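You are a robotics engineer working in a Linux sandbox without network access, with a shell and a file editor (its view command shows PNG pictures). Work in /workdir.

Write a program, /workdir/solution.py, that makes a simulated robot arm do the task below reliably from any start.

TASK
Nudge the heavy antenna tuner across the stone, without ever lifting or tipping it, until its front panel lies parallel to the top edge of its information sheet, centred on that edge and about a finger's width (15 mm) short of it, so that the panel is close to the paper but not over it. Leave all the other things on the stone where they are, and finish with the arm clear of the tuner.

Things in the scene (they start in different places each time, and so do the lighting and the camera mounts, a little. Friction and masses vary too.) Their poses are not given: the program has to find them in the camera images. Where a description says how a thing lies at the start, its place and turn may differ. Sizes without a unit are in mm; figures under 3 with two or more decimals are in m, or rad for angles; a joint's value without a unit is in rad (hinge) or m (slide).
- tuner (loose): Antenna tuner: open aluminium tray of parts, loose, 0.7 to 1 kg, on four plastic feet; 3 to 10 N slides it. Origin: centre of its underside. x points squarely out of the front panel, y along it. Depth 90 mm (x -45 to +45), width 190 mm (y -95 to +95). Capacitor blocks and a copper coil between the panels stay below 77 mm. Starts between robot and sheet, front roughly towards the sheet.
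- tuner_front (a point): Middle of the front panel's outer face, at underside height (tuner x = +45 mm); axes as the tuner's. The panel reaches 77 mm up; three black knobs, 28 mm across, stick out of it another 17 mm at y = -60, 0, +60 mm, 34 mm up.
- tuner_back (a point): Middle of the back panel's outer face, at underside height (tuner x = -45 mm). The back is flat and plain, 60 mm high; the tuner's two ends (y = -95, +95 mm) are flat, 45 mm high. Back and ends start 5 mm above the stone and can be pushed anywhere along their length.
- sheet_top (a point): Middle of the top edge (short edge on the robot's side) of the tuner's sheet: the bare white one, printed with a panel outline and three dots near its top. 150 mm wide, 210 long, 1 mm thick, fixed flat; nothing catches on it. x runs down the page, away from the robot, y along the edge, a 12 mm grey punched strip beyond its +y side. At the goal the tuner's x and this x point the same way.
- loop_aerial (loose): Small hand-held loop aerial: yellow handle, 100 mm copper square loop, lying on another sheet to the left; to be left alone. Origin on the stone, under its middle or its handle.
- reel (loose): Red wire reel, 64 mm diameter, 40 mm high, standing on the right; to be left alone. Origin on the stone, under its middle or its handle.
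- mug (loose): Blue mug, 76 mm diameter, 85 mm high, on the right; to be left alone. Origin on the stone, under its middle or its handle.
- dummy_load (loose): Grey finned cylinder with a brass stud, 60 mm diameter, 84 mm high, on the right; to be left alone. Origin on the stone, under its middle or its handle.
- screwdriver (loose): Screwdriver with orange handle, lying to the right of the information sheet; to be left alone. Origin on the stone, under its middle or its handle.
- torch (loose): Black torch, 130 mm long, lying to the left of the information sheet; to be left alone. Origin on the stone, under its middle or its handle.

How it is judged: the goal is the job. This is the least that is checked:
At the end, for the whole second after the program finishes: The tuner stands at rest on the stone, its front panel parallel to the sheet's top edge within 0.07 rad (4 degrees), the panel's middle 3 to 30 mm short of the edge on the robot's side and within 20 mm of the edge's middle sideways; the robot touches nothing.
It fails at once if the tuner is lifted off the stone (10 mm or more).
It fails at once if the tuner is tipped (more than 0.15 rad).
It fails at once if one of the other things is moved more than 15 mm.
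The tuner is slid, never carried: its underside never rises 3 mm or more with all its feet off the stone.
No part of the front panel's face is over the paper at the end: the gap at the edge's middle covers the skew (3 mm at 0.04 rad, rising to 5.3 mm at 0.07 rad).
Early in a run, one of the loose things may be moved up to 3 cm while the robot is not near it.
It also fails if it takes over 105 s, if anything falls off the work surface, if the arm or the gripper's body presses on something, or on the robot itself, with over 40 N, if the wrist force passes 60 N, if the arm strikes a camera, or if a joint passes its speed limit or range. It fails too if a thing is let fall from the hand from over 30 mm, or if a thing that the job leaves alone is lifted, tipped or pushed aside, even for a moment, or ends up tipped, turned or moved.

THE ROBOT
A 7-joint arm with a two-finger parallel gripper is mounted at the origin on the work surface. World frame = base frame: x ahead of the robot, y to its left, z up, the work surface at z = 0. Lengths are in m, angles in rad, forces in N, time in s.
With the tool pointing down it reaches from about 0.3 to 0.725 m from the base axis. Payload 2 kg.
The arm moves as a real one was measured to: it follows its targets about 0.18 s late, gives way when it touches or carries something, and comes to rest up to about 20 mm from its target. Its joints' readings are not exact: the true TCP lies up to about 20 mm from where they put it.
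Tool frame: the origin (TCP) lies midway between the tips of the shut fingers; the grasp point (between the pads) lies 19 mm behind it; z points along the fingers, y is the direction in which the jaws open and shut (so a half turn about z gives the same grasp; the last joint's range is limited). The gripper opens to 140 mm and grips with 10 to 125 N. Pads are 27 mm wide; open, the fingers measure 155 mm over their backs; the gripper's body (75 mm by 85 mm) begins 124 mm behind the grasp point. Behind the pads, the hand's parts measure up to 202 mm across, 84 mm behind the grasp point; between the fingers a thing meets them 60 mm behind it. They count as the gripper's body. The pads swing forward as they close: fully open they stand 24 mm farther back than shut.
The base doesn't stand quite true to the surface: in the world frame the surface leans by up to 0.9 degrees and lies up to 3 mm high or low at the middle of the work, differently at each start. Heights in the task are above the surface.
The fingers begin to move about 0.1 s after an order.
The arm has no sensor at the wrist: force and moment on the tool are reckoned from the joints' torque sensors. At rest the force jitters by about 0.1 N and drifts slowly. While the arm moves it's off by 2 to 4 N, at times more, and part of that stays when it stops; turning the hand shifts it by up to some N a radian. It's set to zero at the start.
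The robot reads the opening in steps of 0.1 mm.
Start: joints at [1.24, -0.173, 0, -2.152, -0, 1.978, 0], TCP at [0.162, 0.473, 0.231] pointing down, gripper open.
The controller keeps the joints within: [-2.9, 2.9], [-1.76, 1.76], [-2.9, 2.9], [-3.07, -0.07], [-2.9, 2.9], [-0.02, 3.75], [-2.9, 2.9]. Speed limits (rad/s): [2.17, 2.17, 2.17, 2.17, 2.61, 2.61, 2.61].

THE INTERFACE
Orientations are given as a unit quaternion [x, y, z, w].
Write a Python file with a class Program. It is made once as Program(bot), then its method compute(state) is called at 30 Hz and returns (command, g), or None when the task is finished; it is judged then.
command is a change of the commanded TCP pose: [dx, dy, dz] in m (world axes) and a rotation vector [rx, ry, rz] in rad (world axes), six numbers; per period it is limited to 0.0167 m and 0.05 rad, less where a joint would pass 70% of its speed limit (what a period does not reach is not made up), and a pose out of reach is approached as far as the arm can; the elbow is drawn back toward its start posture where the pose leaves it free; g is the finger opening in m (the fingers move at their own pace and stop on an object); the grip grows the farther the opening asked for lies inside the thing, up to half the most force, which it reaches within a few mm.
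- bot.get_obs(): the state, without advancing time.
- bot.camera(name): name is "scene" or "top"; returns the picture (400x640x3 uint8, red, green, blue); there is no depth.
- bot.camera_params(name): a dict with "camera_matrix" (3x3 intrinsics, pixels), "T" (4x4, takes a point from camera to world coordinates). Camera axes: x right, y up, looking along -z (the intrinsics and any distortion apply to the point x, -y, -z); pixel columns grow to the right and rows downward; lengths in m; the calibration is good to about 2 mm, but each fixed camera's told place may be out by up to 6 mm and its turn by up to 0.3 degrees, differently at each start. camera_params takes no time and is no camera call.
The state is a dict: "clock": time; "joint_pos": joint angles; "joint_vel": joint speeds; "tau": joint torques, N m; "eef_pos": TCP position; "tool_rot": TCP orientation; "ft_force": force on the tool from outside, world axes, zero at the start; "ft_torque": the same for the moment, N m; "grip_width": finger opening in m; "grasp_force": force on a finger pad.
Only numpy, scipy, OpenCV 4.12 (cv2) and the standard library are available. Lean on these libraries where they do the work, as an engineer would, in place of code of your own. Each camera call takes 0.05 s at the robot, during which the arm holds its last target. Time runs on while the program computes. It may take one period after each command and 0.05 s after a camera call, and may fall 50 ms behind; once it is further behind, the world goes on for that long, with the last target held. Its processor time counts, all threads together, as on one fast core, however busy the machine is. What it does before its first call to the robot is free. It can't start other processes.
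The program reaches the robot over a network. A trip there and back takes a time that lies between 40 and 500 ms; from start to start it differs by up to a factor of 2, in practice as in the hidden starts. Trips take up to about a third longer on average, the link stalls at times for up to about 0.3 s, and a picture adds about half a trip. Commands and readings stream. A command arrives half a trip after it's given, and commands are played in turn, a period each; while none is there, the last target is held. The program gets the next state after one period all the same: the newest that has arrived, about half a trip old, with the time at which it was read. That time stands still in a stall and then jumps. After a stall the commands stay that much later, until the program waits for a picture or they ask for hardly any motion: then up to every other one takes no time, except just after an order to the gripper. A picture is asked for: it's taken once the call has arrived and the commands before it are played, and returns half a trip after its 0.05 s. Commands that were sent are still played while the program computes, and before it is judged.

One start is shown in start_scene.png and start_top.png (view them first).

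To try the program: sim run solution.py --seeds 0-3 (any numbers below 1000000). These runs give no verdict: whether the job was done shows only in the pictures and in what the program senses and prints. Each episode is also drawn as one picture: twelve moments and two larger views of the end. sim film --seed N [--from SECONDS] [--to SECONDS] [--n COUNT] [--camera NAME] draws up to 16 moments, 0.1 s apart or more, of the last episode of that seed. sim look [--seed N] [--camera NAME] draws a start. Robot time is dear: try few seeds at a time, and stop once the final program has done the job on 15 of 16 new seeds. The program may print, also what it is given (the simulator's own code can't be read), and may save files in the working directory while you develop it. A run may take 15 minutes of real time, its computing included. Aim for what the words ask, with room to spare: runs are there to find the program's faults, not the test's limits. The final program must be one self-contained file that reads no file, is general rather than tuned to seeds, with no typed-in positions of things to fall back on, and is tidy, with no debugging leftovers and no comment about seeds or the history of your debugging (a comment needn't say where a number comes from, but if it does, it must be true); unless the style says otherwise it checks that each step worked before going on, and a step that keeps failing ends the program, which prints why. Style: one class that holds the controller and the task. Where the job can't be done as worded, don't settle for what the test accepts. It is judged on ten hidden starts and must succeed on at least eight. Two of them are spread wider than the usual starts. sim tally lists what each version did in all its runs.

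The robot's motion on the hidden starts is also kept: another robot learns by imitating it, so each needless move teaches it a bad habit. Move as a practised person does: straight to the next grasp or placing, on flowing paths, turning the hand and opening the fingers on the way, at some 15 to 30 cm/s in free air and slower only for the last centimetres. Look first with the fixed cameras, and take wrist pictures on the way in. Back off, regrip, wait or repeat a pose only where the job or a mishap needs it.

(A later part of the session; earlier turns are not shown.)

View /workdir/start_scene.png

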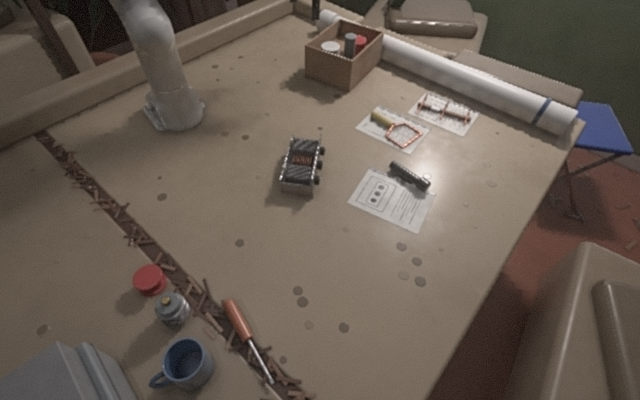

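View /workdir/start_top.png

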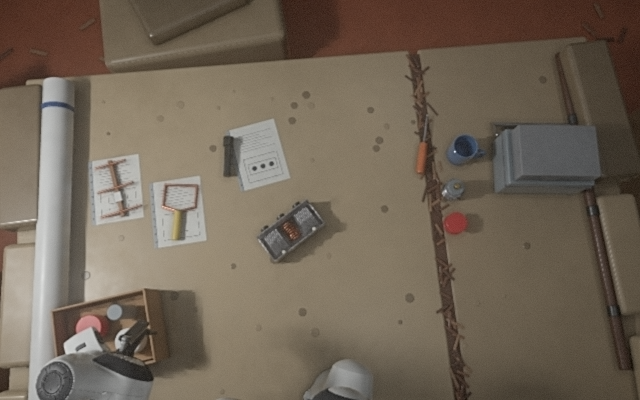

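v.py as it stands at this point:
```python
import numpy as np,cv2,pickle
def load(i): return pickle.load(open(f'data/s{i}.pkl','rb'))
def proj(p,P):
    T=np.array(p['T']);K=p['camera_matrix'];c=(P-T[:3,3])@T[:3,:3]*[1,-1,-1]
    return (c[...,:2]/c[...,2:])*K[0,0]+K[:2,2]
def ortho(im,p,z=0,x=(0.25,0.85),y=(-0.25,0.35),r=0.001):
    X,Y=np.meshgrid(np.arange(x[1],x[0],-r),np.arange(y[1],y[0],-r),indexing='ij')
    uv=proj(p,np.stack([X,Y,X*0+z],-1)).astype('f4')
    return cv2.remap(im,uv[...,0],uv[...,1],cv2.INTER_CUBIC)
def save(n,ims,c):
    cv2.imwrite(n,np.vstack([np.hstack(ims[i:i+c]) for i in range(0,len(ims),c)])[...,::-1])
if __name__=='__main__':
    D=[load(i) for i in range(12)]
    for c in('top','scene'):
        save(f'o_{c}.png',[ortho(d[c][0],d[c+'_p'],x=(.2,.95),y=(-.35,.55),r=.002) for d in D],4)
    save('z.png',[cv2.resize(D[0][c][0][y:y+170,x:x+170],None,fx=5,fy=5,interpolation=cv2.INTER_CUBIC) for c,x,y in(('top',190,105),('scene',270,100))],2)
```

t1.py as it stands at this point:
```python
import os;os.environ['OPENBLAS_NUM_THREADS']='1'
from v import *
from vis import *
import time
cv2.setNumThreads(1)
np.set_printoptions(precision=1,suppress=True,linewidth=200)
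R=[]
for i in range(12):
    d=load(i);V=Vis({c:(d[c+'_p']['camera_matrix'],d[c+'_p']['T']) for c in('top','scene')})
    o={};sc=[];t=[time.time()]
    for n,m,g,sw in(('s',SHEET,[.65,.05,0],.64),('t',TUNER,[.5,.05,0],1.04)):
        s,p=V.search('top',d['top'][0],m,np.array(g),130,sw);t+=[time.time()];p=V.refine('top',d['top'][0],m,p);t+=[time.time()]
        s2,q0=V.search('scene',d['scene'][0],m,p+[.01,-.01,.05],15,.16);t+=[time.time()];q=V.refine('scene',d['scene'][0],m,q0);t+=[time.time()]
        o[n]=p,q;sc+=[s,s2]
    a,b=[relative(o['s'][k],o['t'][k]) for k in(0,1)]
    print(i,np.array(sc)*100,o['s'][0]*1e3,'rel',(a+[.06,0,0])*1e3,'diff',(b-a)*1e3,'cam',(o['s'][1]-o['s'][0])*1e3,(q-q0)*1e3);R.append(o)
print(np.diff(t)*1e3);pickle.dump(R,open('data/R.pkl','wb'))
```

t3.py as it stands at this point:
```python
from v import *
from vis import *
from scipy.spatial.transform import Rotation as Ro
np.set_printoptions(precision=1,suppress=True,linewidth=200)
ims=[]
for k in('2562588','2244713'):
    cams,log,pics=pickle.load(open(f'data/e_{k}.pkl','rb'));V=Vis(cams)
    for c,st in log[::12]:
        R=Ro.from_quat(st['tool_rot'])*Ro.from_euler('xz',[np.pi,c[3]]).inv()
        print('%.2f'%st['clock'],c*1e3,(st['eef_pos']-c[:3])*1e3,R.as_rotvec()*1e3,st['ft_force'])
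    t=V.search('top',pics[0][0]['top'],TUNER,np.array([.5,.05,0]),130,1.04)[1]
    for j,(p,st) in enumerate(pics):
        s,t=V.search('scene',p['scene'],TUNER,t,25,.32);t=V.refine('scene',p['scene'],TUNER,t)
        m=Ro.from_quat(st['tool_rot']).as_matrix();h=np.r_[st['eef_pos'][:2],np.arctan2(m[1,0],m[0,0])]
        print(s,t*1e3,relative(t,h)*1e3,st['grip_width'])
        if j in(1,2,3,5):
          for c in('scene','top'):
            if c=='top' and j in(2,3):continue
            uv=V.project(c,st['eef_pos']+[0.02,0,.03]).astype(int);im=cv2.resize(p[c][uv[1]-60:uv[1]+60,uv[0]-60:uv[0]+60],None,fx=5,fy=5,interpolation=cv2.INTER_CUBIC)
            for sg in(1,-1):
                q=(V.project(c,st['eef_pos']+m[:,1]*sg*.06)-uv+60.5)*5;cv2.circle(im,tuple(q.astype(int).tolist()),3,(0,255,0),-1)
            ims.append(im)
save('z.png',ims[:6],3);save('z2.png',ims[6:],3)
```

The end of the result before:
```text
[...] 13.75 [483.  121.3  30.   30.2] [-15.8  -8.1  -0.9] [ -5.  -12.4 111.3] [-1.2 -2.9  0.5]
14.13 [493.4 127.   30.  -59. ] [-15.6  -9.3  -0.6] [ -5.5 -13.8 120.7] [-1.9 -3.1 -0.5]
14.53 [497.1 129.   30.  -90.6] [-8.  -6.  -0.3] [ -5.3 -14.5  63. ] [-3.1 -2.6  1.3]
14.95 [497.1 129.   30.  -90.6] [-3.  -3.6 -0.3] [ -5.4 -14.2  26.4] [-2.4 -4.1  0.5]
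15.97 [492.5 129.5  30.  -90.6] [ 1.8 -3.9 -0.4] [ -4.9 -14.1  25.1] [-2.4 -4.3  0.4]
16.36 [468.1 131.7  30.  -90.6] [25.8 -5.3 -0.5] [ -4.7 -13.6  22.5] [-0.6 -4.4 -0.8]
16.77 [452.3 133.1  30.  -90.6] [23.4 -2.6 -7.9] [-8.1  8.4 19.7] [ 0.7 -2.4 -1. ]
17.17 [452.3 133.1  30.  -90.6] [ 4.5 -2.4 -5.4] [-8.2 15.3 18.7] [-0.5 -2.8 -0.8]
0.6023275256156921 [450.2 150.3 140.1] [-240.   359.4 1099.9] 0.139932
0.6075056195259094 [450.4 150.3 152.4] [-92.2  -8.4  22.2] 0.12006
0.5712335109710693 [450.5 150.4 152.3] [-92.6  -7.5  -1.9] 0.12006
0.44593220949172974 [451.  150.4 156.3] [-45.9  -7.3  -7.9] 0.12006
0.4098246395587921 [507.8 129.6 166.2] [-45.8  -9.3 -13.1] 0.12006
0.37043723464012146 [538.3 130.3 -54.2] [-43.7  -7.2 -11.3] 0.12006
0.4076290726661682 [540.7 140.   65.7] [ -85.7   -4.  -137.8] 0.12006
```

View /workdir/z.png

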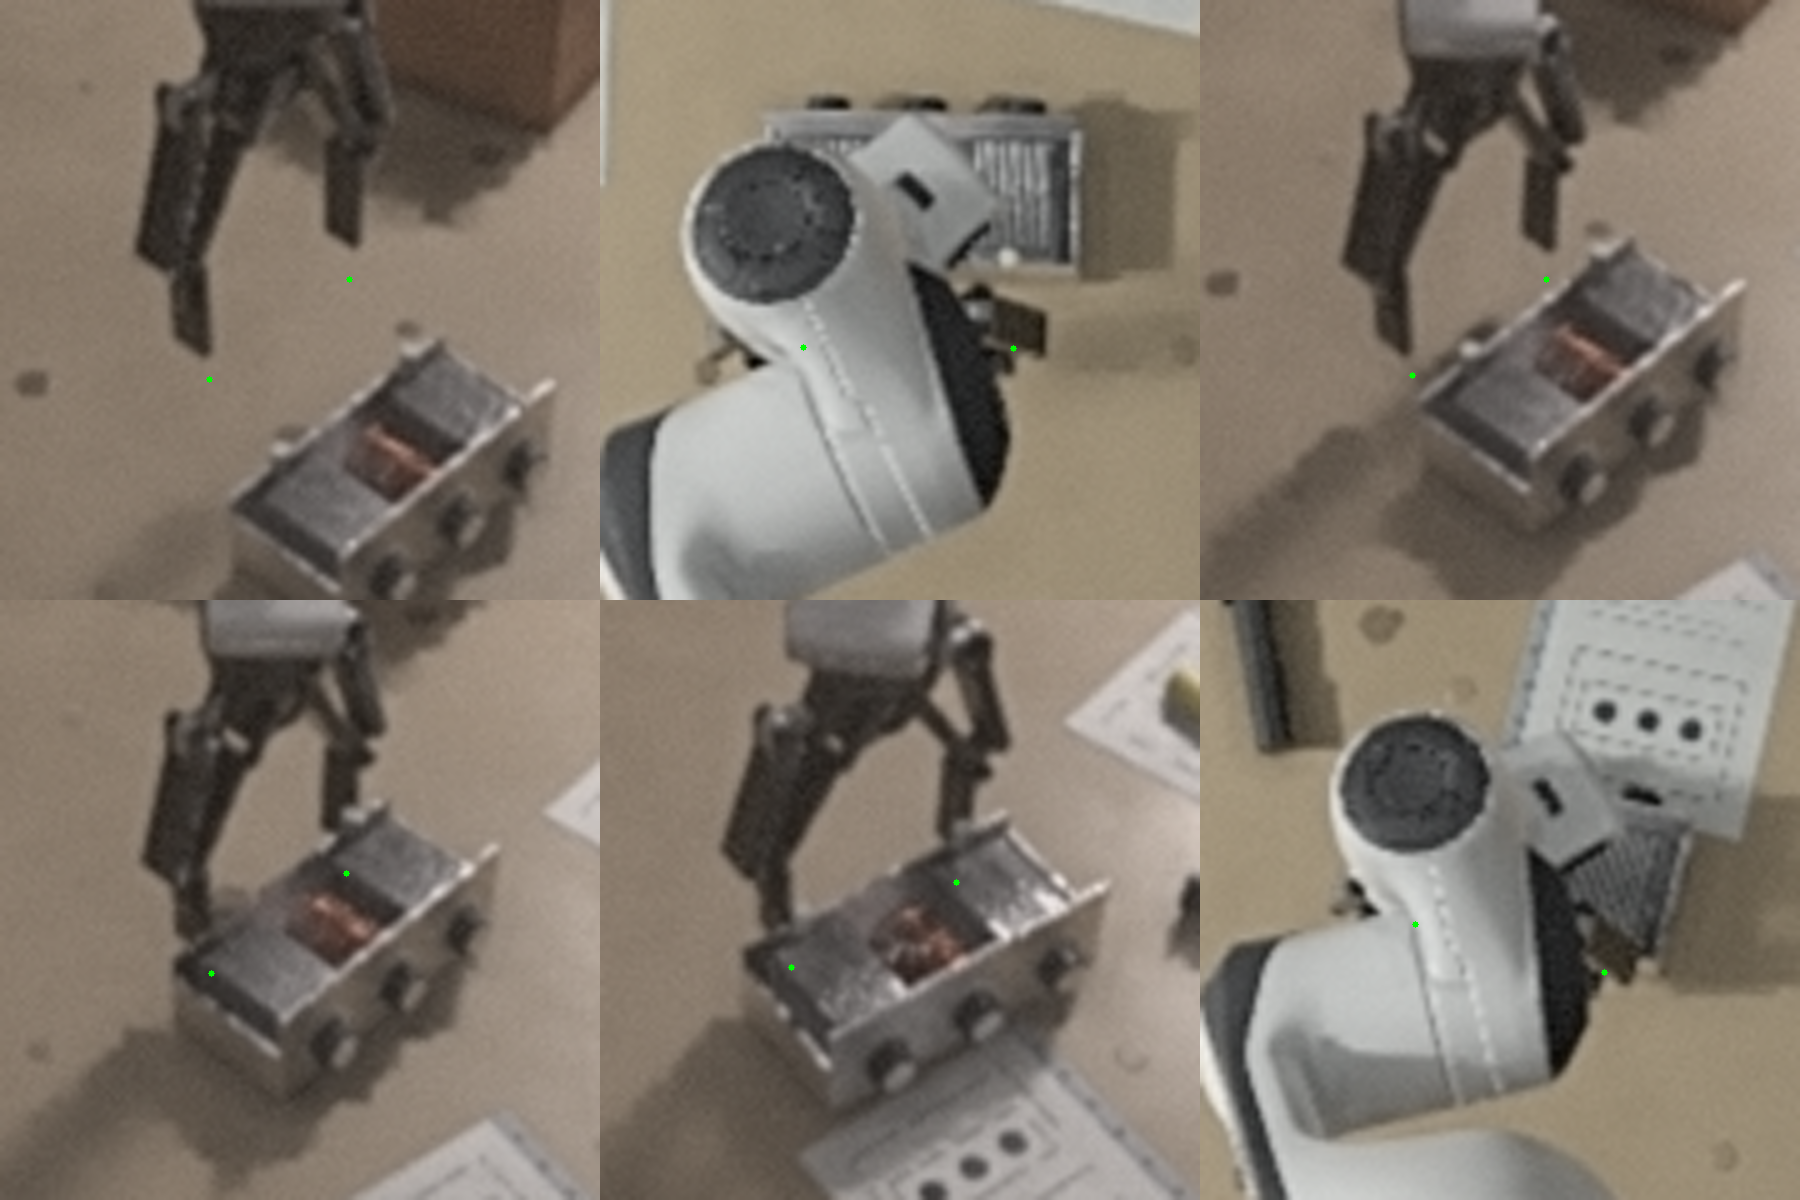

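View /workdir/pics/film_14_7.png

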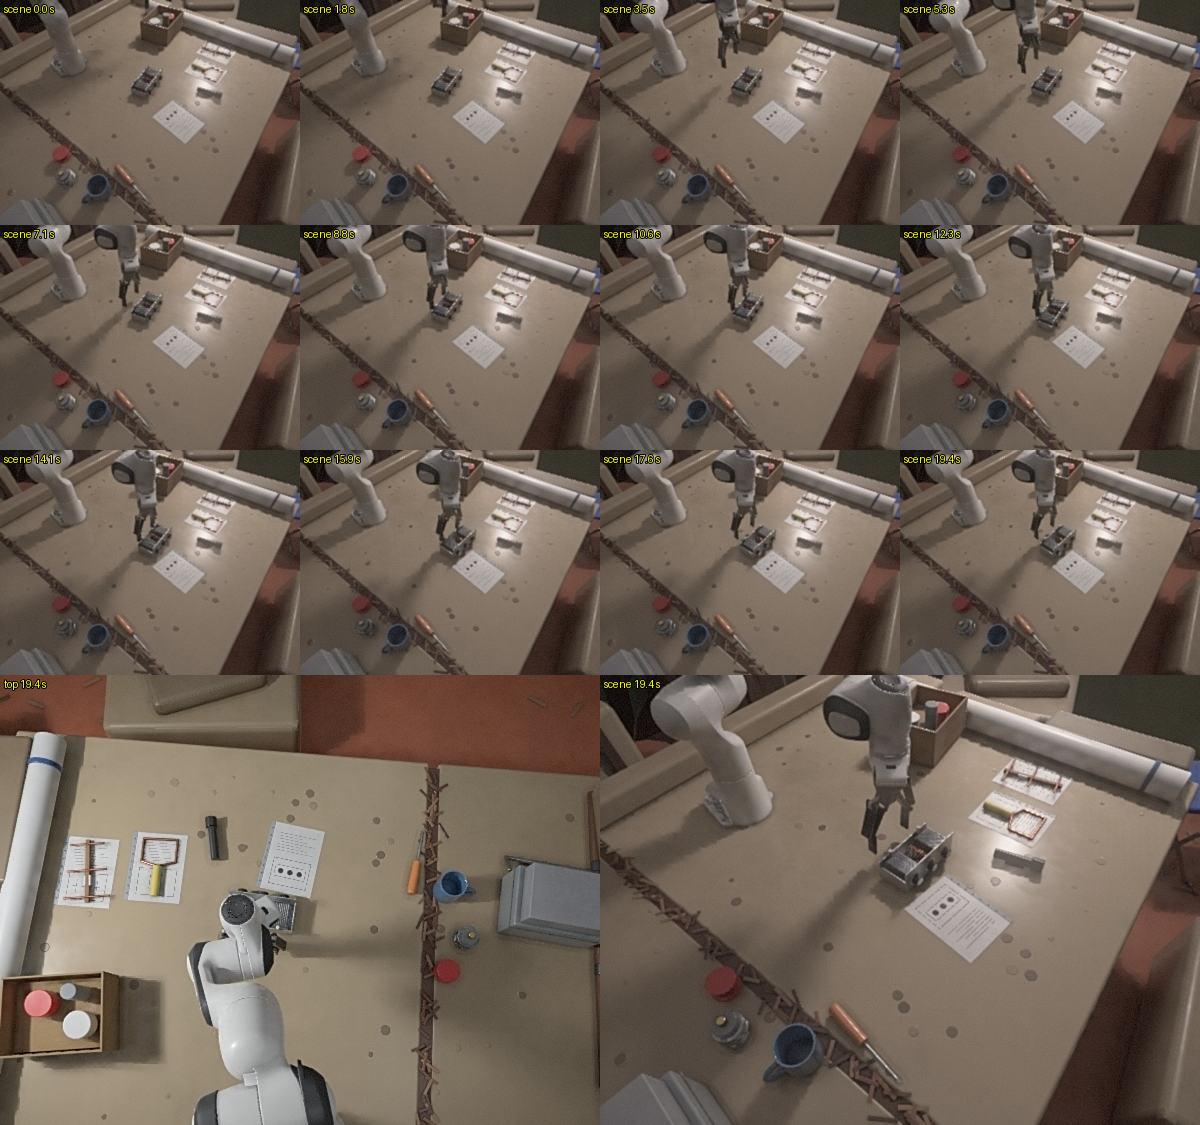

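```bash
cd /workdir; cat > solution.py <<'E'
"""Nudge the antenna tuner up to the top edge of its information sheet.

The open fingers push low on the tuner's back, where their two contacts steer it as well as
drive it. If it lies too far to one side for that, they push on an end first. Sheet, tuner
and fingers are located by fitting simple solid models to the fixed cameras' pictures.

A pose is (x, y, yaw). A hand state is (x, y, yaw, fingertip height, finger opening).
"""
import cv2
import numpy as np
from scipy.ndimage import convolve1d, distance_transform_edt
from scipy.optimize import least_squares, minimize
from scipy.spatial.transform import Rotation

PERIOD = 1 / 30

# A model is a list of parts: (x range, y range, z range, round about x?, rough colour), in mm.
STONE, METAL, INSIDE, BLACK = (140, 127, 105), (115, 110, 102), (70, 70, 70), (45, 45, 45)
PLATES, COPPER, WHITE, GREY = (100, 100, 100), (105, 62, 48), (180, 180, 178), (145, 148, 152)
TUNER = [
    ((43, 45), (-95, 95), (5, 77), False, METAL),  # front panel
    ((-45, -41), (-95, 95), (5, 60), False, PLATES),  # back panel
    ((-43, 43), (-93, 93), (5, 8), False, INSIDE),  # floor
    ((-32, 26), (-21, 21), (17, 59), True, COPPER),  # coil
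    *[((-41, 43), (y - 2, y + 2), (5, 45), False, METAL) for y in (-93, 93)],  # ends
    *[((-28, 30), (y - 24, y + 24), (8, 59), False, PLATES) for y in (-56, 56)],  # capacitors
    *[((-43, -34), (y - 4.5, y + 4.5), (55, 73), False, WHITE) for y in (-56, 56)],  # posts
    *[((45, 46.5), (y - 20, y + 20), (14, 54), True, METAL) for y in (-60, 0, 60)],  # dials
    *[((45, 62), (y - 13, y + 13), (21, 47), True, BLACK) for y in (-60, 0, 60)],  # knobs
]
SHEET = [
    ((0, 210), (-75, 75), (0, 1), False, WHITE),  # page
    ((0, 210), (75, 87), (0, 1), False, GREY),  # punched strip
    *[((56.5, 68.5), (y - 6, y + 6), (0, 1.1), False, BLACK) for y in (-28, 0, 28)],  # dots
]
MIN_MATCH = 0.45  # least correlation between a model and the picture
MID_REACH = np.array([0.51, 0.0, 0.0])  # the first search spreads out from here

GOAL = np.array([-0.045 - 0.015, 0.0, 0.0])  # the tuner's origin in the sheet's frame
AIM = np.array([0.004, 0.008, 0.025])  # errors not worth another nudge
ACCEPT = np.array([0.008, 0.013, 0.045])  # errors beyond which the job is not done
LAST_LEG = 0.018  # the main push stops this far short, for a look

# Each face as seen by the hand: direction of the push in the tuner's frame, distance of the
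# face from the tuner's origin, and finger opening.
FACES = {"back": (0.0, 0.045, 0.120), "left": (-np.pi / 2, 0.095, 0.055), "right": (np.pi / 2, 0.095, 0.055)}
PAD_FRICTION = 0.65  # what the plan counts on between pad and tuner
FEET_RADIUS = 0.08  # friction moment of the tuner's feet over their friction force
PAD_HALF_WIDTH = 0.0135
PUSH_HEIGHT, HOVER_HEIGHT = 0.024, 0.105
STANDOFF = 0.03
TRAVEL_SPEED, NEAR_SPEED, PUSH_SPEED, FINE_SPEED = 0.28, 0.18, 0.07, 0.04
TURN_RATE, PUSH_TURN_RATE = 1.3, 0.5
FORCE_LIMIT = 25.0
MAX_STEPS = 14


def turn(angle):
    c, s = np.cos(angle), np.sin(angle)
    return np.array([[c, -s, 0], [s, c, 0], [0, 0, 1]])


def place(pose, points):
    """World coordinates of points given in the frame of a pose."""
    return points @ turn(pose[2]).T + [pose[0], pose[1], 0]


def compose(frame, pose):
    return frame + turn(frame[2]) @ pose


def relative(frame, pose):
    return (pose - frame) @ turn(frame[2])


def corners(box):
    return np.stack(np.meshgrid(*box), -1).reshape(8, 3)


def tip_rise(opening):
    """How far the fingertips stand back from the TCP at this opening."""
    return 0.024 * (max(opening, 0.0) / 0.14) ** 2.4


class Program:
    def __init__(self, bot):
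        self.bot = bot
        self.cameras = {}
        for name in ("top", "scene"):
            params = bot.camera_params(name)
            self.cameras[name] = np.array(params["camera_matrix"]), np.array(params["T"])
        self.state = bot.get_obs()
        self.target = self.read_hand()  # the commanded hand state
        self.bias = np.zeros(5)  # where the hand is seen, less where it is commanded
        self.flip = 0.0  # hand yaw less push direction: a whole number of half turns
        self.tuner = self.goal = None
        self.palette = None  # the tuner's colours when the scene camera last saw it
        self.face = None  # the face the hand is at
        self.touching = False
        self.steps = self.run()

    def compute(self, state):
        self.state = state
        return next(self.steps, None)

    # ---- Task

    def run(self):
        try:
            self.survey()
            yield from self.nudge()
            yield from self.withdraw()
            yield from self.look()
            if not self.within(ACCEPT):
                raise RuntimeError(f"the tuner is not in place ({self.summary()})")
            print(f"Done: {self.summary()}")
        except RuntimeError as reason:
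            print(f"Stopped: {reason}")
            yield from self.withdraw()

    def nudge(self):
        """Plan, carry out the plan's first move and look, until the tuner is in place."""
        for _ in range(MAX_STEPS):
            room = -relative(self.goal, self.tuner)[0]
            if self.within(ACCEPT if room < 0.001 else AIM):
                return
            if room < -ACCEPT[0]:
                raise RuntimeError(f"the tuner is past its place ({self.summary()})")
            legs = self.plan()
            if legs[0][0] != self.face:
                yield from self.approach(legs[0][0])
                continue
            twists = []
            while legs and legs[0][0] == self.face:
                twists.append(legs.pop(0)[1])
            yield from self.push(twists)
            yield from self.approach(legs[0][0]) if legs else self.look()
        raise RuntimeError(f"the pushes keep missing ({self.summary()})")

    def within(self, tolerance):
        return np.all(abs(relative(self.goal, self.tuner)) < tolerance)

    def summary(self):
        x, y, yaw = compose(relative(self.goal, self.tuner) + GOAL, [0.045, 0, 0])
        return f"gap {-x * 1000:.1f} mm, sideways {y * 1000:+.1f} mm, skew {yaw:+.3f} rad"

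    def survey(self):
        """Find sheet and tuner in both cameras, and shift the scene camera to split their disagreement."""
        top, scene = self.bot.camera("top"), self.bot.camera("scene")
        sheet, _ = self.locate("sheet", "top", top, SHEET, MID_REACH, 140, 0.72)
        tuner, _ = self.locate("tuner", "top", top, TUNER, compose(sheet, [-0.16, 0, 0]), 80, 0.96)
        sheet, _ = self.locate("sheet", "scene", scene, SHEET, sheet, 12, 0.0)
        self.tuner, self.palette = self.locate("tuner", "scene", scene, TUNER, tuner, 12, 0.0)
        shift = (tuner - self.tuner) * [0.5, 0.5, 0]
        self.cameras["scene"][1][:3, 3] += shift
        self.tuner += shift
        self.goal = compose(sheet + shift, GOAL)

    def look(self):
        """Let the arm arrive, then update the tuner's pose from a scene picture, which is returned."""
        for _ in range(7):
            yield np.zeros(6), self.target[4]
        for last_try, reach, swing in ((False, 16, 0.24), (True, 45, 0.72)):
            image = self.bot.camera("scene")
            self.state = self.bot.get_obs()
            try:
                self.tuner, self.palette = self.locate(
                    "tuner", "scene", image, TUNER, self.tuner, reach, swing,
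                    self.hand_mask(image, self.target + self.bias, 0.07), self.palette)
                return image
            except RuntimeError:
                if last_try:
                    raise

    def sight_fingers(self, image):
        """Measure the arm's error across the scene camera's line of sight."""
        hand = self.read_hand()
        tip, half = hand[3] * 1000, hand[4] * 500
        pads = [((-13.5, 13.5), (y, y + 7.5), (tip, tip + 80), False, BLACK) for y in (half, -half - 7.5)]
        try:
            seen, _ = self.locate("fingers", "scene", image, pads, hand[:3], 10, 0.0,
                                  self.hand_mask(image, hand, hand[3] + 0.075))
        except RuntimeError as reason:
            print(f"Going by the joint readings: {reason}")
            return
        sight = hand[[0, 1, 3]] - self.cameras["scene"][1][:3, 3]
        error = (seen - hand[:3]) * [1, 1, 0]
        error -= sight * (error @ sight) / (sight @ sight)
        self.bias[[0, 1, 3]] = np.clip(error, [-0.02, -0.02, -0.012], [0.02, 0.02, 0.008])

    # ---- Push planning

    @staticmethod
    def slide(pose, face, twist):
        """The tuner's pose after a steady twist: (travel along the push, travel across it, turn)."""
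        chord = turn(FACES[face][0] + twist[2] / 2)[:2, :2] @ twist[:2] * (1 - twist[2] ** 2 / 24)
        return compose(pose, [*chord, twist[2]])

    def plan(self):
        """Legs (face, twist) that bring the tuner on, with as few changes of face as will do."""
        start = relative(self.goal, self.tuner)
        if self.face == "back" and start[0] > -2 * LAST_LEG:
            twist = self.last_leg(start)
            if np.all(abs(self.slide(start, "back", twist)) < (AIM + ACCEPT) / 2):
                return [("back", twist)]
        start[0] += np.clip(-start[0] / 3, 0, LAST_LEG)
        end = "left" if start[1] > 0 else "right"
        options = []
        for faces in (["back", "back"], [end, "back"], ["back", end, "back"]):
            strain, twists = self.solve_legs(start, faces)
            legs = list(zip(faces, twists))
            if strain < (1.2 if faces[0] == self.face else 1.0 if self.face in (None, "back") else 0.6):
                return legs
            options.append((strain * (0.7 if faces[0] == self.face else 1.0), legs))
        strain, legs = min(options, key=lambda option: option[0])
        if np.isinf(strain):
            raise RuntimeError(f"no push leads to the goal ({self.summary()})")
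        return legs

    @staticmethod
    def last_leg(start):
        """One short twist towards the goal, slanted no more than the pads' friction allows."""
        ahead, across, angle = -start @ turn(start[2] / 2)
        ahead = max(ahead, FEET_RADIUS * abs(angle), 0.002)
        return np.array([ahead, np.clip(across, -PAD_FRICTION * ahead, PAD_FRICTION * ahead), angle])

    def solve_legs(self, start, faces):
        """Twists, one per face, that take the tuner from start to the origin with the least strain.

        At a strain of 1 the pads are about to slip, or one of them to lose contact.
        """
        unit = np.array([0.1, 0.1, 1.0])
        _, depth, opening = np.array([FACES[face] for face in faces]).T

        def twists(x):
            return x[1:].reshape(-1, 3) * unit

        def miss(x):
            pose = start
            for face, twist in zip(faces, twists(x)):
                pose = self.slide(pose, face, twist)
            return pose / unit

        def margins(x):
            ahead, across, angle = twists(x).T
            slip = across / PAD_FRICTION
            lever = (FEET_RADIUS ** 2 * angle + depth * across) / (opening / 2)
            return (x[0] * ahead - np.array([slip, -slip, lever, -lever])).ravel() / unit[0]

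        fit = minimize(lambda x: x[0] + 0.3 * x[1:] @ x[1:], [1.0] + [0.4, 0.0, 0.0] * len(faces), method="SLSQP",
                       bounds=[(0, 5)] + [(0.01, 4), (-2, 2), (-1.2, 1.2)] * len(faces),
                       constraints=[{"type": "eq", "fun": miss}, {"type": "ineq", "fun": margins}],
                       options={"ftol": 1e-4, "maxiter": 40})
        return fit.x[0] if fit.success else np.inf, twists(fit.x)

    # ---- Motion

    def read_hand(self):
        x, y, z = self.state["eef_pos"]
        axis = Rotation.from_quat(self.state["tool_rot"]).apply([1, 0, 0])
        opening = self.state["grip_width"]
        return np.array([x, y, np.arctan2(axis[1], axis[0]), z + tip_rise(opening), opening])

    def beside(self, face, gap=0.0, along=0.0, height=PUSH_HEIGHT):
        """The hand state to command for the pads to stand a gap away from a face of the tuner."""
        direction, depth, opening = FACES[face]
        pose = compose(self.tuner + [0, 0, direction], [-depth - PAD_HALF_WIDTH - gap, along, self.flip])
        return np.r_[pose, height, opening] + self.bias

    def approach(self, face):
        """Bring the hand near a face, from the start or round the tuner's back corners, and look."""
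        if self.face is None:
            self.choose_flip(face)
            # At the right end the hand would hide the tuner, so it is sighted while still behind it.
            hover = self.beside(face, 0.045, 0.08 if face == "right" else 0.0, HOVER_HEIGHT)
            midway = (self.target + hover) / 2
            midway[3:] = 0.75 * self.target[3] + 0.25 * hover[3], hover[4]
            yield from self.follow([(midway, TRAVEL_SPEED), (hover, TRAVEL_SPEED)], 0.7)
            self.sight_fingers((yield from self.look()))
            return
        ring = self.corner("left") + self.corner("right")[::-1]
        stations = {"left": 0, "back": len(ring) // 2, "right": len(ring)}
        here, there = stations[self.face], stations[face]
        way = ring[here:there] if here < there else ring[there:here][::-1]
        if self.touching:
            way.insert(0, self.beside(self.face, 0.02))
        self.face, self.touching = face, False
        yield from self.follow([(hand, NEAR_SPEED) for hand in way + [self.beside(face, STANDOFF)]], 0.45)
        if face == "back":
            yield from self.look()

    def choose_flip(self, face):
        """Of the two hand turns that push alike, take the nearer that keeps the last joint in range."""
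        self.face = face
        yaws = self.tuner[2] + np.array([FACES[face][0], 0.0])
        joint = np.arctan2(self.tuner[1], self.tuner[0]) - yaws
        flips = [flip for flip in (-np.pi, np.pi) if np.all(abs(joint - flip) < 2.3)]
        self.flip = min(flips + [0.0], key=lambda flip: abs(yaws[0] + flip - self.target[2]))

    def corner(self, end):
        """Hand states that lead from an end round the corner to the back."""
        side = 1 if end == "left" else -1
        first, last = self.beside(end, STANDOFF, -side * 0.025), self.beside("back", STANDOFF + 0.015, side * 0.055)
        middle = self.beside("back", 0.02, side * 0.12)
        first[2] += side * 0.2
        middle[2] -= side * 0.8
        last[2] -= side * 0.3
        middle[4] = (first[4] + last[4]) / 2
        return [first, middle, last]

    def push(self, twists):
        """Come up to the face, unless already on it, and slide the tuner through the twists."""
        if self.touching:
            self.bias += self.target - self.beside(self.face)
            path = []
        else:
            path = [(self.beside(self.face, STANDOFF), NEAR_SPEED), (self.beside(self.face), PUSH_SPEED)]
        speed = PUSH_SPEED if sum(twist[0] for twist in twists) > 2 * LAST_LEG else FINE_SPEED
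        for twist in twists:
            for _ in range(5):
                self.tuner = self.slide(self.tuner, self.face, twist / 5)
                path.append((self.beside(self.face), speed))
        self.touching = True
        yield from self.follow(path, 0.4)

    def withdraw(self):
        """Back the hand away from the tuner and raise it."""
        if self.face is None or self.target[3] - self.bias[3] > HOVER_HEIGHT - 0.02:
            return
        back = np.r_[turn(self.target[2] - self.flip) @ [-STANDOFF, 0, 0], 0, 0]
        clear, above = self.target + back + [0, 0, 0, 0.005, 0], self.target + 1.8 * back
        above[3] = HOVER_HEIGHT + self.bias[3]
        self.touching = False
        yield from self.follow([(clear, NEAR_SPEED), (above, NEAR_SPEED)], 0.4, guarded=False)

    def follow(self, path, blend, guarded=True):
        """Stream one flowing move through (hand state, speed) points, its corners rounded over blend seconds."""
        points, times = [self.target], [0.0]
        for point, speed in path:
            step = point - points[-1]
            rate = TURN_RATE if speed > PUSH_SPEED else PUSH_TURN_RATE
            times.append(times[-1] + max(np.linalg.norm(step[[0, 1, 3]]) / speed, abs(step[2]) / rate, 1e-6))
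            points.append(point)
        half = round(blend / PERIOD / 2)
        ticks = np.arange(1 - half, times[-1] / PERIOD + half) * PERIOD
        window = np.hanning(2 * half + 1)
        track = np.stack([np.interp(ticks, times, column) for column in np.transpose(points)], 1)
        for hand in convolve1d(track, window / window.sum(), axis=0, mode="nearest")[1:]:
            force = np.linalg.norm(self.state["ft_force"])
            if guarded and force > FORCE_LIMIT:
                raise RuntimeError(f"the hand is blocked ({force:.0f} N)")
            dx, dy, dyaw, dz, _ = hand - self.target
            dz -= tip_rise(hand[4]) - tip_rise(self.target[4])
            self.target = hand
            yield np.array([dx, dy, dz, 0, 0, dyaw]), hand[4]

    # ---- Vision

    def project(self, camera, points):
        K, T = self.cameras[camera]
        seen = ((points - T[:3, 3]) @ T[:3, :3] * [1, -1, -1]) @ K.T
        return seen[..., :2] / seen[..., 2:]

    def rays(self, camera, u, v):
        K, T = self.cameras[camera]
        to_world = (T[:3, :3] * [1, -1, -1]) @ np.linalg.inv(K)
        return T[:3, 3], np.stack([u, v, np.ones_like(u)], -1) @ to_world.T

    def hand_mask(self, image, hand, height):
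        """The scene camera's pixels that the fingers may cover from this height upward."""
        mask = np.zeros(image.shape[:2], np.uint8)
        for side in (-1, 1):
            box = (-0.02, 0.02), side * (hand[4] / 2 + np.array([-0.006, 0.016])), (height, height + 0.12)
            pixels = self.project("scene", place(hand, corners(box)))
            cv2.fillConvexPoly(mask, cv2.convexHull(np.int32(pixels.round())), 1)
        return mask

    def locate(self, name, camera, image, model, guess, reach, swing, ignore=None, palette=None):
        """Pose and face colours of a model, sought within reach pixels and swing radians of a guess."""
        if ignore is None:
            ignore = np.zeros(image.shape[:2], np.uint8)
        if palette is None:
            palette = np.float32([STONE] + [part[4] for part in model for _ in range(3)])
        match, pose = self.search(camera, image, model, guess, reach, swing, ignore, palette)
        if match < MIN_MATCH:
            raise RuntimeError(f"cannot find the {name} in the {camera} picture (match {match:.2f})")
        return self.refine(camera, image, model, pose, ignore, palette)

    def render(self, camera, model, pose, scale):
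        """Ray-cast a model: its window's corner, and per sub-pixel a face number (0: none) and a model point."""
        boxes = np.array([part[:3] for part in model]) / 1000
        pixels = self.project(camera, place(pose, np.stack([corners(box) for box in boxes])))
        low, high = pixels.min((0, 1)).astype(int) - 6, pixels.max((0, 1)).astype(int) + 8
        grid = [a - 0.5 + (np.arange((b - a) * scale) + 0.5) / scale for a, b in zip(low, high)]
        eye, rays = self.rays(camera, *np.meshgrid(*grid))
        eye, rays = (eye - [pose[0], pose[1], 0]) @ turn(pose[2]), rays @ turn(pose[2])
        depth, faces = np.full(rays.shape[:2], 9.0), np.zeros(rays.shape[:2], np.uint8)
        for i, (box, part) in enumerate(zip(boxes, model)):
            u0, v0 = ((pixels[i].min(0) - low) * scale).astype(int)
            u1, v1 = ((pixels[i].max(0) - low + 2) * scale).astype(int)
            area = np.s_[v0:v1, u0:u1]
            ray = np.moveaxis(rays[area], -1, 0).copy()
            a, b = (box.T - eye)[:, :, None, None] / ray
            enter, leave = np.minimum(a, b), np.maximum(a, b)
            if part[3]:
                off, square = (eye - box.mean(1))[1:], ray[1] ** 2 + ray[2] ** 2
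                middle = -(off[0] * ray[1] + off[1] * ray[2]) / square
                chord = middle ** 2 - (off @ off - np.ptp(box[1]) ** 2 / 4) / square
                chord = np.sign(chord) * np.sqrt(abs(chord))
                enter[1:], leave[1:] = middle - chord, middle + chord
            near = enter.max(0)
            hit = (near < leave.min(0)) & (near < depth[area])
            depth[area][hit] = near[hit]
            faces[area][hit] = 1 + 3 * i + enter[:, hit].argmax(0)
        return low, faces, eye + rays * depth[..., None]

    @staticmethod
    def features(image):
        """Log brightness and log redness, whose contrasts change little with the lighting."""
        red, green, blue = cv2.split(np.log(cv2.GaussianBlur(np.float32(image), (0, 0), 1.0) + 20))
        return cv2.merge([green, 2.5 * (red - blue)])

    @staticmethod
    def usable(near, low, ignore):
        """Those of a window's pixels near the model that lie in the picture and are not to be ignored."""
        ignored = cv2.warpAffine(ignore, np.c_[np.eye(2), -low], near.shape[::-1], borderValue=1)
        return near & (ignored == 0)

    def search(self, camera, image, model, guess, reach, swing, ignore, palette):
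        """Best match, and its pose, of the model drawn at a fan of angles and slid over the picture."""
        middle = np.mean([part[:3] for part in model], (0, 2)) / 1000
        features = self.features(image)
        best = -1.0, guess
        for angle in np.arange(-swing, swing + 0.01, 0.08):
            pose = guess + [0, 0, angle]
            low, faces, _ = self.render(camera, model, pose, 1)
            u0, v0 = np.maximum(low - reach, 0)
            u1, v1 = np.maximum(low + faces.shape[::-1] + reach, 0)
            region = features[v0:v1, u0:u1]
            if np.any(np.less(region.shape[:2], faces.shape)):
                continue
            mask = None
            if camera == "scene":  # in this slanting view other things crowd the outline
                mask = np.uint8(self.usable(cv2.dilate(faces, np.ones((7, 7))) > 0, low, ignore))
            scores = cv2.matchTemplate(region, self.features(palette[faces]), cv2.TM_CCOEFF_NORMED, mask=mask)
            _, score, _, at = cv2.minMaxLoc(np.nan_to_num(scores, posinf=0))
            if score > best[0]:
                point = place(pose, middle)
                eye, ray = self.rays(camera, *(self.project(camera, point) + at + [u0, v0] - low))
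                best = score, pose + eye + ray * (point[2] - eye[2]) / ray[2] - point
        return best

    def refine(self, camera, image, model, pose, ignore, palette):
        """Sub-pixel pose at which each face, and each sector of the surround, is most nearly of one colour."""
        image = cv2.GaussianBlur(np.float32(image), (0, 0), 0.6)
        probe = np.array([0.001, 0.001, 0.012])
        for _ in range(5):
            low, faces, points = self.render(camera, model, pose, 2)
            distance, nearest = distance_transform_edt(faces == 0, return_indices=True)
            v, u = np.nonzero(self.usable(distance[::2, ::2] < 6, low, ignore))
            bearing = np.arctan2(*(np.indices(faces.shape) - np.reshape(faces.shape, (2, 1, 1)) / 2))
            faces = np.where(faces > 0, faces, np.uint8(len(palette) + 8 + 8 * bearing / np.pi))
            shown = np.flatnonzero(np.bincount(faces.ravel()))
            layers = (cv2.resize(np.float32(faces == face), None, fx=0.5, fy=0.5) for face in shown)
            cover = np.stack([cv2.GaussianBlur(layer, (5, 5), 0.85)[v, u] for layer in layers], 1)
            paint = np.linalg.inv(cover.T @ cover + 0.01 * np.eye(len(shown), dtype=np.float32)) @ cover.T
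            points = points[tuple(nearest[:, 2 * v, 2 * u])]
            offsets = np.c_[u, v] + low - self.project(camera, place(pose, points))

            def misfit(step):
                at = self.project(camera, place(pose + step, points)) + offsets
                seen = cv2.remap(image, np.float32(at)[None], None, cv2.INTER_CUBIC)[0]
                return np.float64(seen - cover @ (paint @ seen)).ravel()

            slope = np.stack([misfit(step) - misfit(-step) for step in np.diag(probe)], 1) / (2 * probe)
            fit = least_squares(misfit, np.zeros(3), lambda _: slope.copy(), loss="soft_l1", f_scale=6,
                                x_scale=4 * probe, max_nfev=4)
            pose = pose + fit.x
            if np.all(abs(fit.x) < 0.3 * probe):
                break
        area = cover.sum(0)
        known = (shown < len(palette)) & (area > 2)
        seen = image[v + low[1], u + low[0]]
        palette = palette.copy()
        palette[shown[known]] = (cover.T @ seen)[known] / area[known, None]
        palette[0] = np.median(seen[distance[2 * v, 2 * u] > 2], axis=0)
        return pose, palette
E
python3 - <<'E'
import re
s=open('solution.py').read()
a=s.index("    def choose_flip");b=s.index("    def corner(self")
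s=s[:a]+s[b:]
s=s.replace("            self.choose_flip(face)\n","            self.face = face\n").replace("along, self.flip]","along, 0]").replace(" - self.flip","")
s=re.sub(r"        self.flip = 0.0.*\n","",s)
open('solution.py','w').write(s)
E
cat > devtail.py <<'E'

import pickle
np.set_printoptions(precision=1,suppress=True,linewidth=200)
Base=Program
class Program(Base):
    def __init__(s,bot):
        super().__init__(bot);s.rec=[];s.log=[];s.key='%d'%(s.cameras['top'][1][0,3]*1e7);print('key',s.key)
    def compute(s,st):
        r=super().compute(st);s.log.append((s.target,st))
        if r is None: pickle.dump((s.cameras,s.goal,s.rec,s.log),open('data/r_%s.pkl'%s.key,'wb'))
        return r
    def search(s,*a):
        r=super().search(*a);s.m=r[0];return r
    def locate(s,*a):
        r=super().locate(*a);s.rec.append((a,r[0].copy(),s.state))
        if s.goal is None: print(a[0],a[1],'%.2f'%s.m,end='; ')
        elif a[0]=='fingers': print('  fingers %.2f'%s.m,(r[0]-a[4])*1e3)
        else: print('  t=%.1f m %.2f'%(s.state['clock'],s.m),'err',relative(s.goal,r[0])*1e3,'vs pred',relative(a[4],r[0])*1e3,'hand',relative(r[0],s.read_hand()[:3])*1e3,'bias',s.bias[:4]*1e3)
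        return r
    def solve_legs(s,*a):
        r=super().solve_legs(*a);s.st.append(round(float(r[0]),2));return r
    def plan(s):
        s.st=[];r=super().plan();print('plan',relative(s.goal,s.tuner)*1e3,s.st,*['%s%s'%(f,t*1e3) for f,t in r]);return r
E
cat > t4.py <<'E'
import os;os.environ['OPENBLAS_NUM_THREADS']='1'
from solution import *
import pickle,time,collections
from v import load
cv2.setNumThreads(1)
np.set_printoptions(precision=1,suppress=True,linewidth=200)
class B:
    def __init__(s,c,p,st):s.c,s.p,s.st=c,p,st
    def camera_params(s,n):return dict(camera_matrix=s.c[n][0],T=s.c[n][1])
    def camera(s,n):return s.p[n]
    def get_obs(s):return s.st
class P(Program):
    def search(s,*a):r=super().search(*a);print('%.2f'%r[0],end=' ');return r
    def solve_legs(s,*a):r=super().solve_legs(*a);s.u=r[0];return r
for i in range(12):
    d=load(i);p=P(B({c:(d[c+'_p']['camera_matrix'],d[c+'_p']['T']) for c in('top','scene')},{c:d[c][0] for c in('top','scene')},d['st']))
    t=time.time();p.survey();t1=time.time();l=p.plan();print('%.2f %.2f'%(t1-t,time.time()-t1),relative(p.goal,p.tuner)*1e3,'%.2f'%p.u,*['%s%s'%(f,t*1e3) for f,t in l])
for k in('2562588','2244713'):
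    cams,log,pics=pickle.load(open(f'data/e_{k}.pkl','rb'));b=B(cams,*pics[0]);p=P(b);p.survey();print()
    for j,(b.p,b.st) in enumerate(pics[1:]):
        p.state=b.st;p.target=p.read_hand();t=time.time();list(p.look())
        if j<2:p.sight_fingers(b.p['scene'])
        print('%.2f'%(time.time()-t),p.tuner*1e3,relative(p.tuner,(p.target+p.bias)[:3])*1e3,p.bias*1e3)
rng=np.random.default_rng(0);p.goal=np.zeros(3)
for w in(1,1.4):
    C=collections.Counter()
    for _ in range(200):
        p.tuner=np.array([-rng.uniform(.07/w,.125*w),rng.uniform(-.075,.075)*w,rng.uniform(-.45,.45)*w])
        try:l=p.plan();C[(len(l),l[0][0]=='back',p.u>1)]+=1
        except RuntimeError:C['x']+=1
    print(C)
# clearance round the corner
p.tuner=np.zeros(3);p.bias[:]=0;p.face='left';p.touching=True;p.target=p.beside('left');p.look=lambda:iter(())
o=[]
for c in p.approach('back'):
    h=p.target;q=np.array([[x,s*(h[4]/2+y),0] for x in(-.0135,.0135) for y in(0,.008) for s in(1,-1)]);q=abs(place(h,q))[:,:2]-[.045,.095];o.append(np.linalg.norm(np.maximum(q,0),axis=1).min())
print((np.array(o)*1e3).round())
E
python3 t4.py
```

```text
0.98 0.87 0.93 0.52 0.53 0.01 [-87.7  67.  201.8] 0.11 left[  74.8    5.5 -117.3] back[ 53.9   3.9 -84.5]
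0.95 0.83 0.96 0.62 0.45 0.00 [-110.2  -11.2  -79.1] 0.24 back[47.2  7.3 54.2] back[44.7  6.9 25. ]
0.94 0.86 0.94 0.56 0.52 0.00 [ -94.1   36.3 -399. ] 0.37 back[ 40.7  -9.9 181.6] back[ 41.8 -10.1 217.4]
0.96 0.86 0.94 0.61 0.51 0.00 [-118.6  -10.2 -316.5] 0.52 back[ 47.8   6.8 186.8] back[ 51.6  17.6 129.8]
0.96 0.86 0.94 0.57 0.53 0.00 [ -97.5  -19.1 -303.7] 0.72 back[ 36.5  11.5 165. ] back[ 40.2  18.8 138.6]
0.92 0.77 0.94 0.59 0.50 0.00 [-123.7  -19.5 -412.4] 0.72 back[ 49.   14.7 229.1] back[ 52.7  24.8 183.3]
0.93 0.86 0.85 0.51 0.52 0.00 [ -77.8   20.6 -154.2] 0.33 back[ 24.4  -5.3 -20.4] back[ 37.6  -8.1 174.6]
0.98 0.82 0.91 0.53 0.50 0.01 [-110.7   58.2  286.6] 0.14 left[  73.     6.8 -145. ] back[  71.3    6.6 -141.6]
0.96 0.86 0.92 0.54 0.52 0.00 [ -80.8  -16.6 -124.3] 0.50 back[32.8 10.6 78.7] back[29.   9.4 45.6]
0.96 0.84 0.96 0.66 0.53 0.01 [-88.8  65.9 376.6] 0.22 left[  79.9   11.7 -250.5] back[  40.2    5.9 -126.1]
0.96 0.81 0.91 0.64 0.50 0.00 [-100.5  -60.8  306.6] 0.57 back[ 43.8  16.2 115.3] back[  53.    19.7 -421.9]
0.98 0.83 0.92 0.56 0.51 0.00 [-115.8   68.2 -343.7] 0.50 back[ 54.1 -17.7 -78.1] back[ 60.1 -19.7 421.9]
0.98 0.87 0.93 0.52 
0.73 0.64 0.08 [489.4 149.8 -39.9] [-92.7  -3.7  11.3] [-1.   2.3  0.   2.7  0. ]
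0.71 0.66 0.09 [489.4 149.7 -39.6] [-90.7  -2.8 -15.2] [-2.   1.5  0.   2.5  0. ]
0.76 0.07 [495.3 149.3 -49.7] [-50.  -3.  -8.] [-2.   1.5  0.   2.5  0. ]
0.65 0.08 [547.2 117.1 -47.9] [-51.2  -4.6  -6.5] [-2.   1.5  0.   2.5  0. ]
0.65 0.09 [ 576.5  110.6 -262.3] [-49.7  -2.5 -10.5] [-2.   1.5  0.   2.5  0. ]
0.68 0.08 [ 576.4  111.1 -267. ] [-88.    0.1 -15.5] [-2.   1.5  0.   2.5  0. ]
0.98 0.82 0.91 0.53 
0.81 0.65 0.09 [454.2 148.5 151.5] [-97.   -5.1  23.1] [-1.5  0.8  0.   2.1  0. ]
0.81 0.66 0.08 [454.1 148.4 152.8] [-97.   -5.2  -2.5] [-1.1 -0.4  0.   0.6  0. ]
0.80 0.07 [454.6 148.1 159.1] [-50.2  -4.5 -10.7] [-1.1 -0.4  0.   0.6  0. ]
0.72 0.09 [511.6 127.2 165.3] [-50.3  -6.5 -12.2] [-1.1 -0.4  0.   0.6  0. ]
0.70 0.10 [541.4 128.  -46.9] [-48.1  -5.1 -18.6] [-1.1 -0.4  0.   0.6  0. ]
0.70 0.06 [541.6 128.1 -49.8] [-87.2  -2.5 -22.2] [-1.1 -0.4  0.   0.6  0. ]
Counter({(2, True, np.False_): 165, (2, False, np.False_): 35})
Counter({(2, True, np.False_): 136, (2, False, np.False_): 64})
[ 0.  0.  1.  2.  3.  6.  8. 11. 14. 17. 18. 20. 21. 21. 22. 22. 24. 25. 28. 31. 34. 38. 41. 42. 42. 42. 42. 41. 39. 37. 35. 32. 30. 29. 28. 27. 26. 26. 26. 27. 27. 27. 27. 28. 28. 29. 29. 29. 30.
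 30. 30. 30. 30. 30. 30.]
```

```bash
cd /workdir; python3 - <<'E'
s=open('solution.py').read()
s=s.replace('''        sheet, _ = self.locate("sheet", "scene", scene, SHEET, sheet, 12, 0.0)
        self.tuner, self.palette = self.locate("tuner", "scene", scene, TUNER, tuner, 12, 0.0)
''','''        apart = relative(sheet, tuner)
        sheet, _ = self.locate("sheet", "scene", scene, SHEET, sheet, 14, 0.0)
        self.tuner, self.palette = self.locate("tuner", "scene", scene, TUNER, compose(sheet, apart), 14, 0.16)
''')
s=s.replace("MIN_MATCH = 0.45  # least correlation between a model and the picture","ROUGH_MATCH, CLOSE_MATCH = 0.3, 0.5  # least correlation with the picture: in rough colours, in colours seen before")
s=s.replace("        if palette is None:\n","        least = ROUGH_MATCH if palette is None else CLOSE_MATCH\n        if palette is None:\n").replace("match < MIN_MATCH","match < least")
s=s.replace('''        fit = minimize(lambda x: x[0] + 0.3 * x[1:] @ x[1:], [1.0]''','''        weights = np.array([1.0] + [0.3, 0.3, 2.0] * len(faces))
        fit = minimize(lambda x: weights @ x ** 2, [1.0]''')
open('solution.py','w').write(s)
E
cat solution.py devtail.py > exp.py; cat >> exp.py <<'E'
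    def run(s):
        s.survey();yield from s.approach('back')
        h=s.beside('back',.05,0,.026);yield from s.follow([(h,.15)],.4);s.sight_fingers((yield from s.look()))
        f0=s.state['ft_force'][2];k=0
        for c in s.follow([(h-[0,0,0,.04,0],.01)],.2):
            k+=1;f=s.state['ft_force'][2]-f0
            if k%5==0:print('(%.1f %.1f)'%(s.read_hand()[3]*1e3,f),end='')
            if f>7:break
            yield c
        print();s.sight_fingers((yield from s.look()));print(s.read_hand()*1e3,s.state['ft_force'])
E
for i in 0 7 3; do sim run exp.py --seeds $i; done
```

```text
seed 0: ran (11.02 s, 0.72 s of it while the program computed)
  peaks (forces smoothed over 0.04 s; joint_speed as a share of its limit): {'wrist_N': 12.81, 'joint_speed': 0.2}
  printed:
    key 2562588
    sheet top 0.98; tuner top 0.87; sheet scene 0.93; tuner scene 0.53;   t=3.8 m 0.71 err [-87.6  66.3 203.6] vs pred [ 2.1 -1.5 45.8] hand [-109.8    3.2  -25.7] bias [0. 0. 0. 0.]
      fingers 0.64 [ -2.7   2.7 -30.6]
      t=5.5 m 0.72 err [-87.7  66.3 202.7] vs pred [-0.  -0.1 -1. ] hand [-113.5   -2.6   -7.6] bias [-1.2  1.1  0.   1.9]
      fingers 0.62 [ -2.6   1.3 -25.1]
    (26.6 0.0)(26.6 0.0)(26.6 -0.1)(26.7 -0.6)(26.8 -0.7)(26.3 -0.6)(24.6 -0.6)(22.8 -0.2)(21.1 -0.9)(19.6 -0.6)(17.8 -0.9)(16.5 -1.0)(14.8 -1.5)(13.0 -1.0)(11.3 -0.8)(10.8 3.0)(10.8 3.2)(10.7 5.1)(10.6 6.7)
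      t=9.4 m 0.75 err [-87.7  66.3 202.7] vs pred [0. 0. 0.] hand [-111.1   -1.2    0.4] bias [-1.6  0.3  0.   1.4]
      fingers 0.56 [  4.1  -5.8 -18.5]
    [379.3 152.2 -39.6  10.3 120.1] [-1.1 -4.7 11.8]
seed 0 drawn, picture: /workdir/pics/film_15_0.png
1 run
seed 7: ran (10.81 s, 0.94 s of it while the program computed)
  peaks (forces smoothed over 0.04 s; joint_speed as a share of its limit): {'wrist_N': 11.13, 'joint_speed': 0.23}
  printed:
    key 2244713
    sheet top 0.98; tuner top 0.82; sheet scene 0.91; tuner scene 0.54;   t=3.9 m 0.78 err [-110.7   57.9  287.8] vs pred [ 1.8 -1.2 51.9] hand [-109.4    5.5  -32.5] bias [0. 0. 0. 0.]
      fingers 0.65 [-1.4  0.9  9.1]
      t=5.4 m 0.81 err [-110.7   57.9  287.8] vs pred [-0. -0.  0.] hand [-114.4   -2.    -8.6] bias [-0.7  0.2  0.   0.8]
      fingers 0.67 [-0.8 -1.1  4.5]
    (25.9 -0.4)(25.9 -0.2)(26.1 -0.4)(26.3 -0.2)(25.9 -0.1)(24.7 0.8)(23.1 1.6)(21.1 1.0)(19.6 1.0)(17.8 1.2)(16.2 1.1)(14.5 1.4)(13.0 1.5)(11.1 1.7)(9.5 1.3)(7.8 0.5)(7.5 2.9)(7.4 4.2)(7.3 5.9)
      t=9.3 m 0.82 err [-110.6   58.   288. ] vs pred [0.  0.  0.3] hand [-111.3   -0.9   -1.3] bias [-0.8 -1.   0.  -0.1]
      fingers 0.65 [ 1.4 -3.7  9.2]
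    [345.3 130.  151.8   7.  120.1] [-3.3 -4.  10.8]
seed 7 drawn, picture: /workdir/pics/film_16_7.png
1 run
seed 3: ran (13.08 s, 0.99 s of it while the program computed)
  peaks (forces smoothed over 0.04 s; joint_speed as a share of its limit): {'wrist_N': 10.4, 'joint_speed': 0.27}
  printed:
    key 2398908
    sheet top 0.96; tuner top 0.86; sheet scene 0.94; tuner scene 0.61;   t=4.9 m 0.74 err [-118.7  -10.6 -313.3] vs pred [ 0.2 -0.3  2.1] hand [-111.3   -0.2  -11.4] bias [0. 0. 0. 0.]
      fingers 0.59 [-0.7  2.8 -7.9]
      t=6.6 m 0.73 err [-118.7  -10.6 -316.5] vs pred [ 0.  -0.1 -3.2] hand [-114.3   -0.1   -5.9] bias [0.1 2.4 0.  1. ]
      fingers 0.55 [  0.1   3.6 -23.1]
    (26.0 0.2)(26.0 0.3)(26.0 0.3)(26.1 -0.1)(26.3 -0.5)(25.5 -0.1)(24.3 -0.7)(22.2 -0.3)(20.7 -1.1)(18.8 -1.0)(17.2 -1.9)(15.6 -1.9)(13.9 -2.2)(12.4 -1.9)(10.5 -1.8)(8.9 -1.9)(7.7 -1.9)(5.5 -1.3)(3.7 -1.3)(2.0 -0.7)(0.6 -0.7)(0.3 1.9)(0.3 2.7)(0.2 3.9)
      t=11.5 m 0.77 err [-118.6  -10.5 -316.9] vs pred [-0.   0.1 -0.4] hand [-111.5    0.3    1.3] bias [0.7 3.2 0.  0.8]
      fingers 0.40 [-2.1  1.9 -2.4]
    [ 398.  -113.2 -263.9   -0.1  120.1] [-4.1 -1.4  8.5]
seed 3 drawn, picture: /workdir/pics/film_17_3.png
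1 run
```

```bash
cd /workdir; sed -i 's/PUSH_HEIGHT, HOVER_HEIGHT = 0.024, 0.105/PUSH_HEIGHT, HOVER_HEIGHT = 0.03, 0.11/' solution.py
cat > t5.py <<'E'
import os;os.environ['OPENBLAS_NUM_THREADS']='1'
from solution import *
import pickle,time,glob
from v import load
cv2.setNumThreads(1)
np.set_printoptions(precision=0,suppress=True,linewidth=200)
for i in range(12):
    d=load(i);p=Program.__new__(Program);p.cameras={c:(d[c+'_p']['camera_matrix'],d[c+'_p']['T']) for c in('top','scene')}
    t=pickle.load(open('data/R.pkl','rb'))[i]['t'][1];pal=np.float32([STONE] + [part[4] for part in TUNER for _ in range(3)]);ig=np.zeros((400,640),'u1')
    t0=time.time();o=[p.refine('scene',d['scene'][0],TUNER,t+[.002,-.002,a],ig,pal) for a in(-.16,-.12,-.08,-.04,0,.04,.08,.12,.16)]
    print(np.array([r[0][2]-t[2] for r in o])*1e3,'%.3f'%((time.time()-t0)/9),[(p.search('scene',d['scene'][1],TUNER,t,10,.24,ig,q)[1]-t)*1e3 for q in(pal,o[4][1])])
E
python3 t5.py
```

```text
[-14.   1.   1.   1.   2.   3.   2.  30.  97.] 0.052 [array([ -5.,   6., -80.]), array([ 0., -0.,  0.])]
[-129.  -66.   -2.    5.    8.   12.   14.   62.  135.] 0.061 [array([-0.,  0.,  0.]), array([ 3., -3.,  0.])]
[-98. -65. -23.   1.   6.   7.  12.  25.  40.] 0.072 [array([-2.,  2.,  0.]), array([ 2., -2.,  0.])]
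[-125.  -21.    3.    4.    5.    7.    7.   23.   77.] 0.074 [array([-2., -2.,  0.]), array([-0., -0.,  0.])]
[-115.  -84.  -38.    3.    7.   10.   11.   14.   28.] 0.069 [array([-4.,  1.,  0.]), array([-0., -0.,  0.])]
[-80.  -7.   6.   7.  10.  13.  15.  15.  36.] 0.056 [array([-0.,  5.,  0.]), array([ 0., -0.,  0.])]
[-125.  -92.  -51.    2.   26.   42.   71.  103.  123.] 0.072 [array([ -2.,   2., -80.]), array([ 4., -1.,  0.])]
[-40.   5.   5.   6.   6.   6.   5.  33. 100.] 0.053 [array([ -3.,   3., -80.]), array([ 0., -5.,  0.])]
[-111.   -1.    3.    4.    5.    7.    7.   30.   79.] 0.066 [array([ -2.,   2., -80.]), array([ 0., -0.,  0.])]
[-138.  -85.  -15.   14.   14.   17.   20.   73.  119.] 0.068 [array([-0.,  0.,  0.]), array([ 2., -2.,  0.])]
[-112.  -12.    0.    1.    4.    4.    5.   77.  122.] 0.071 [array([ -0.,   4., -80.]), array([ 2., -2.,  0.])]
[-7.  2.  1.  2.  3.  4.  6.  4.  6.] 0.048 [array([ -3.,   3., -80.]), array([ 0., -0., -0.])]
```

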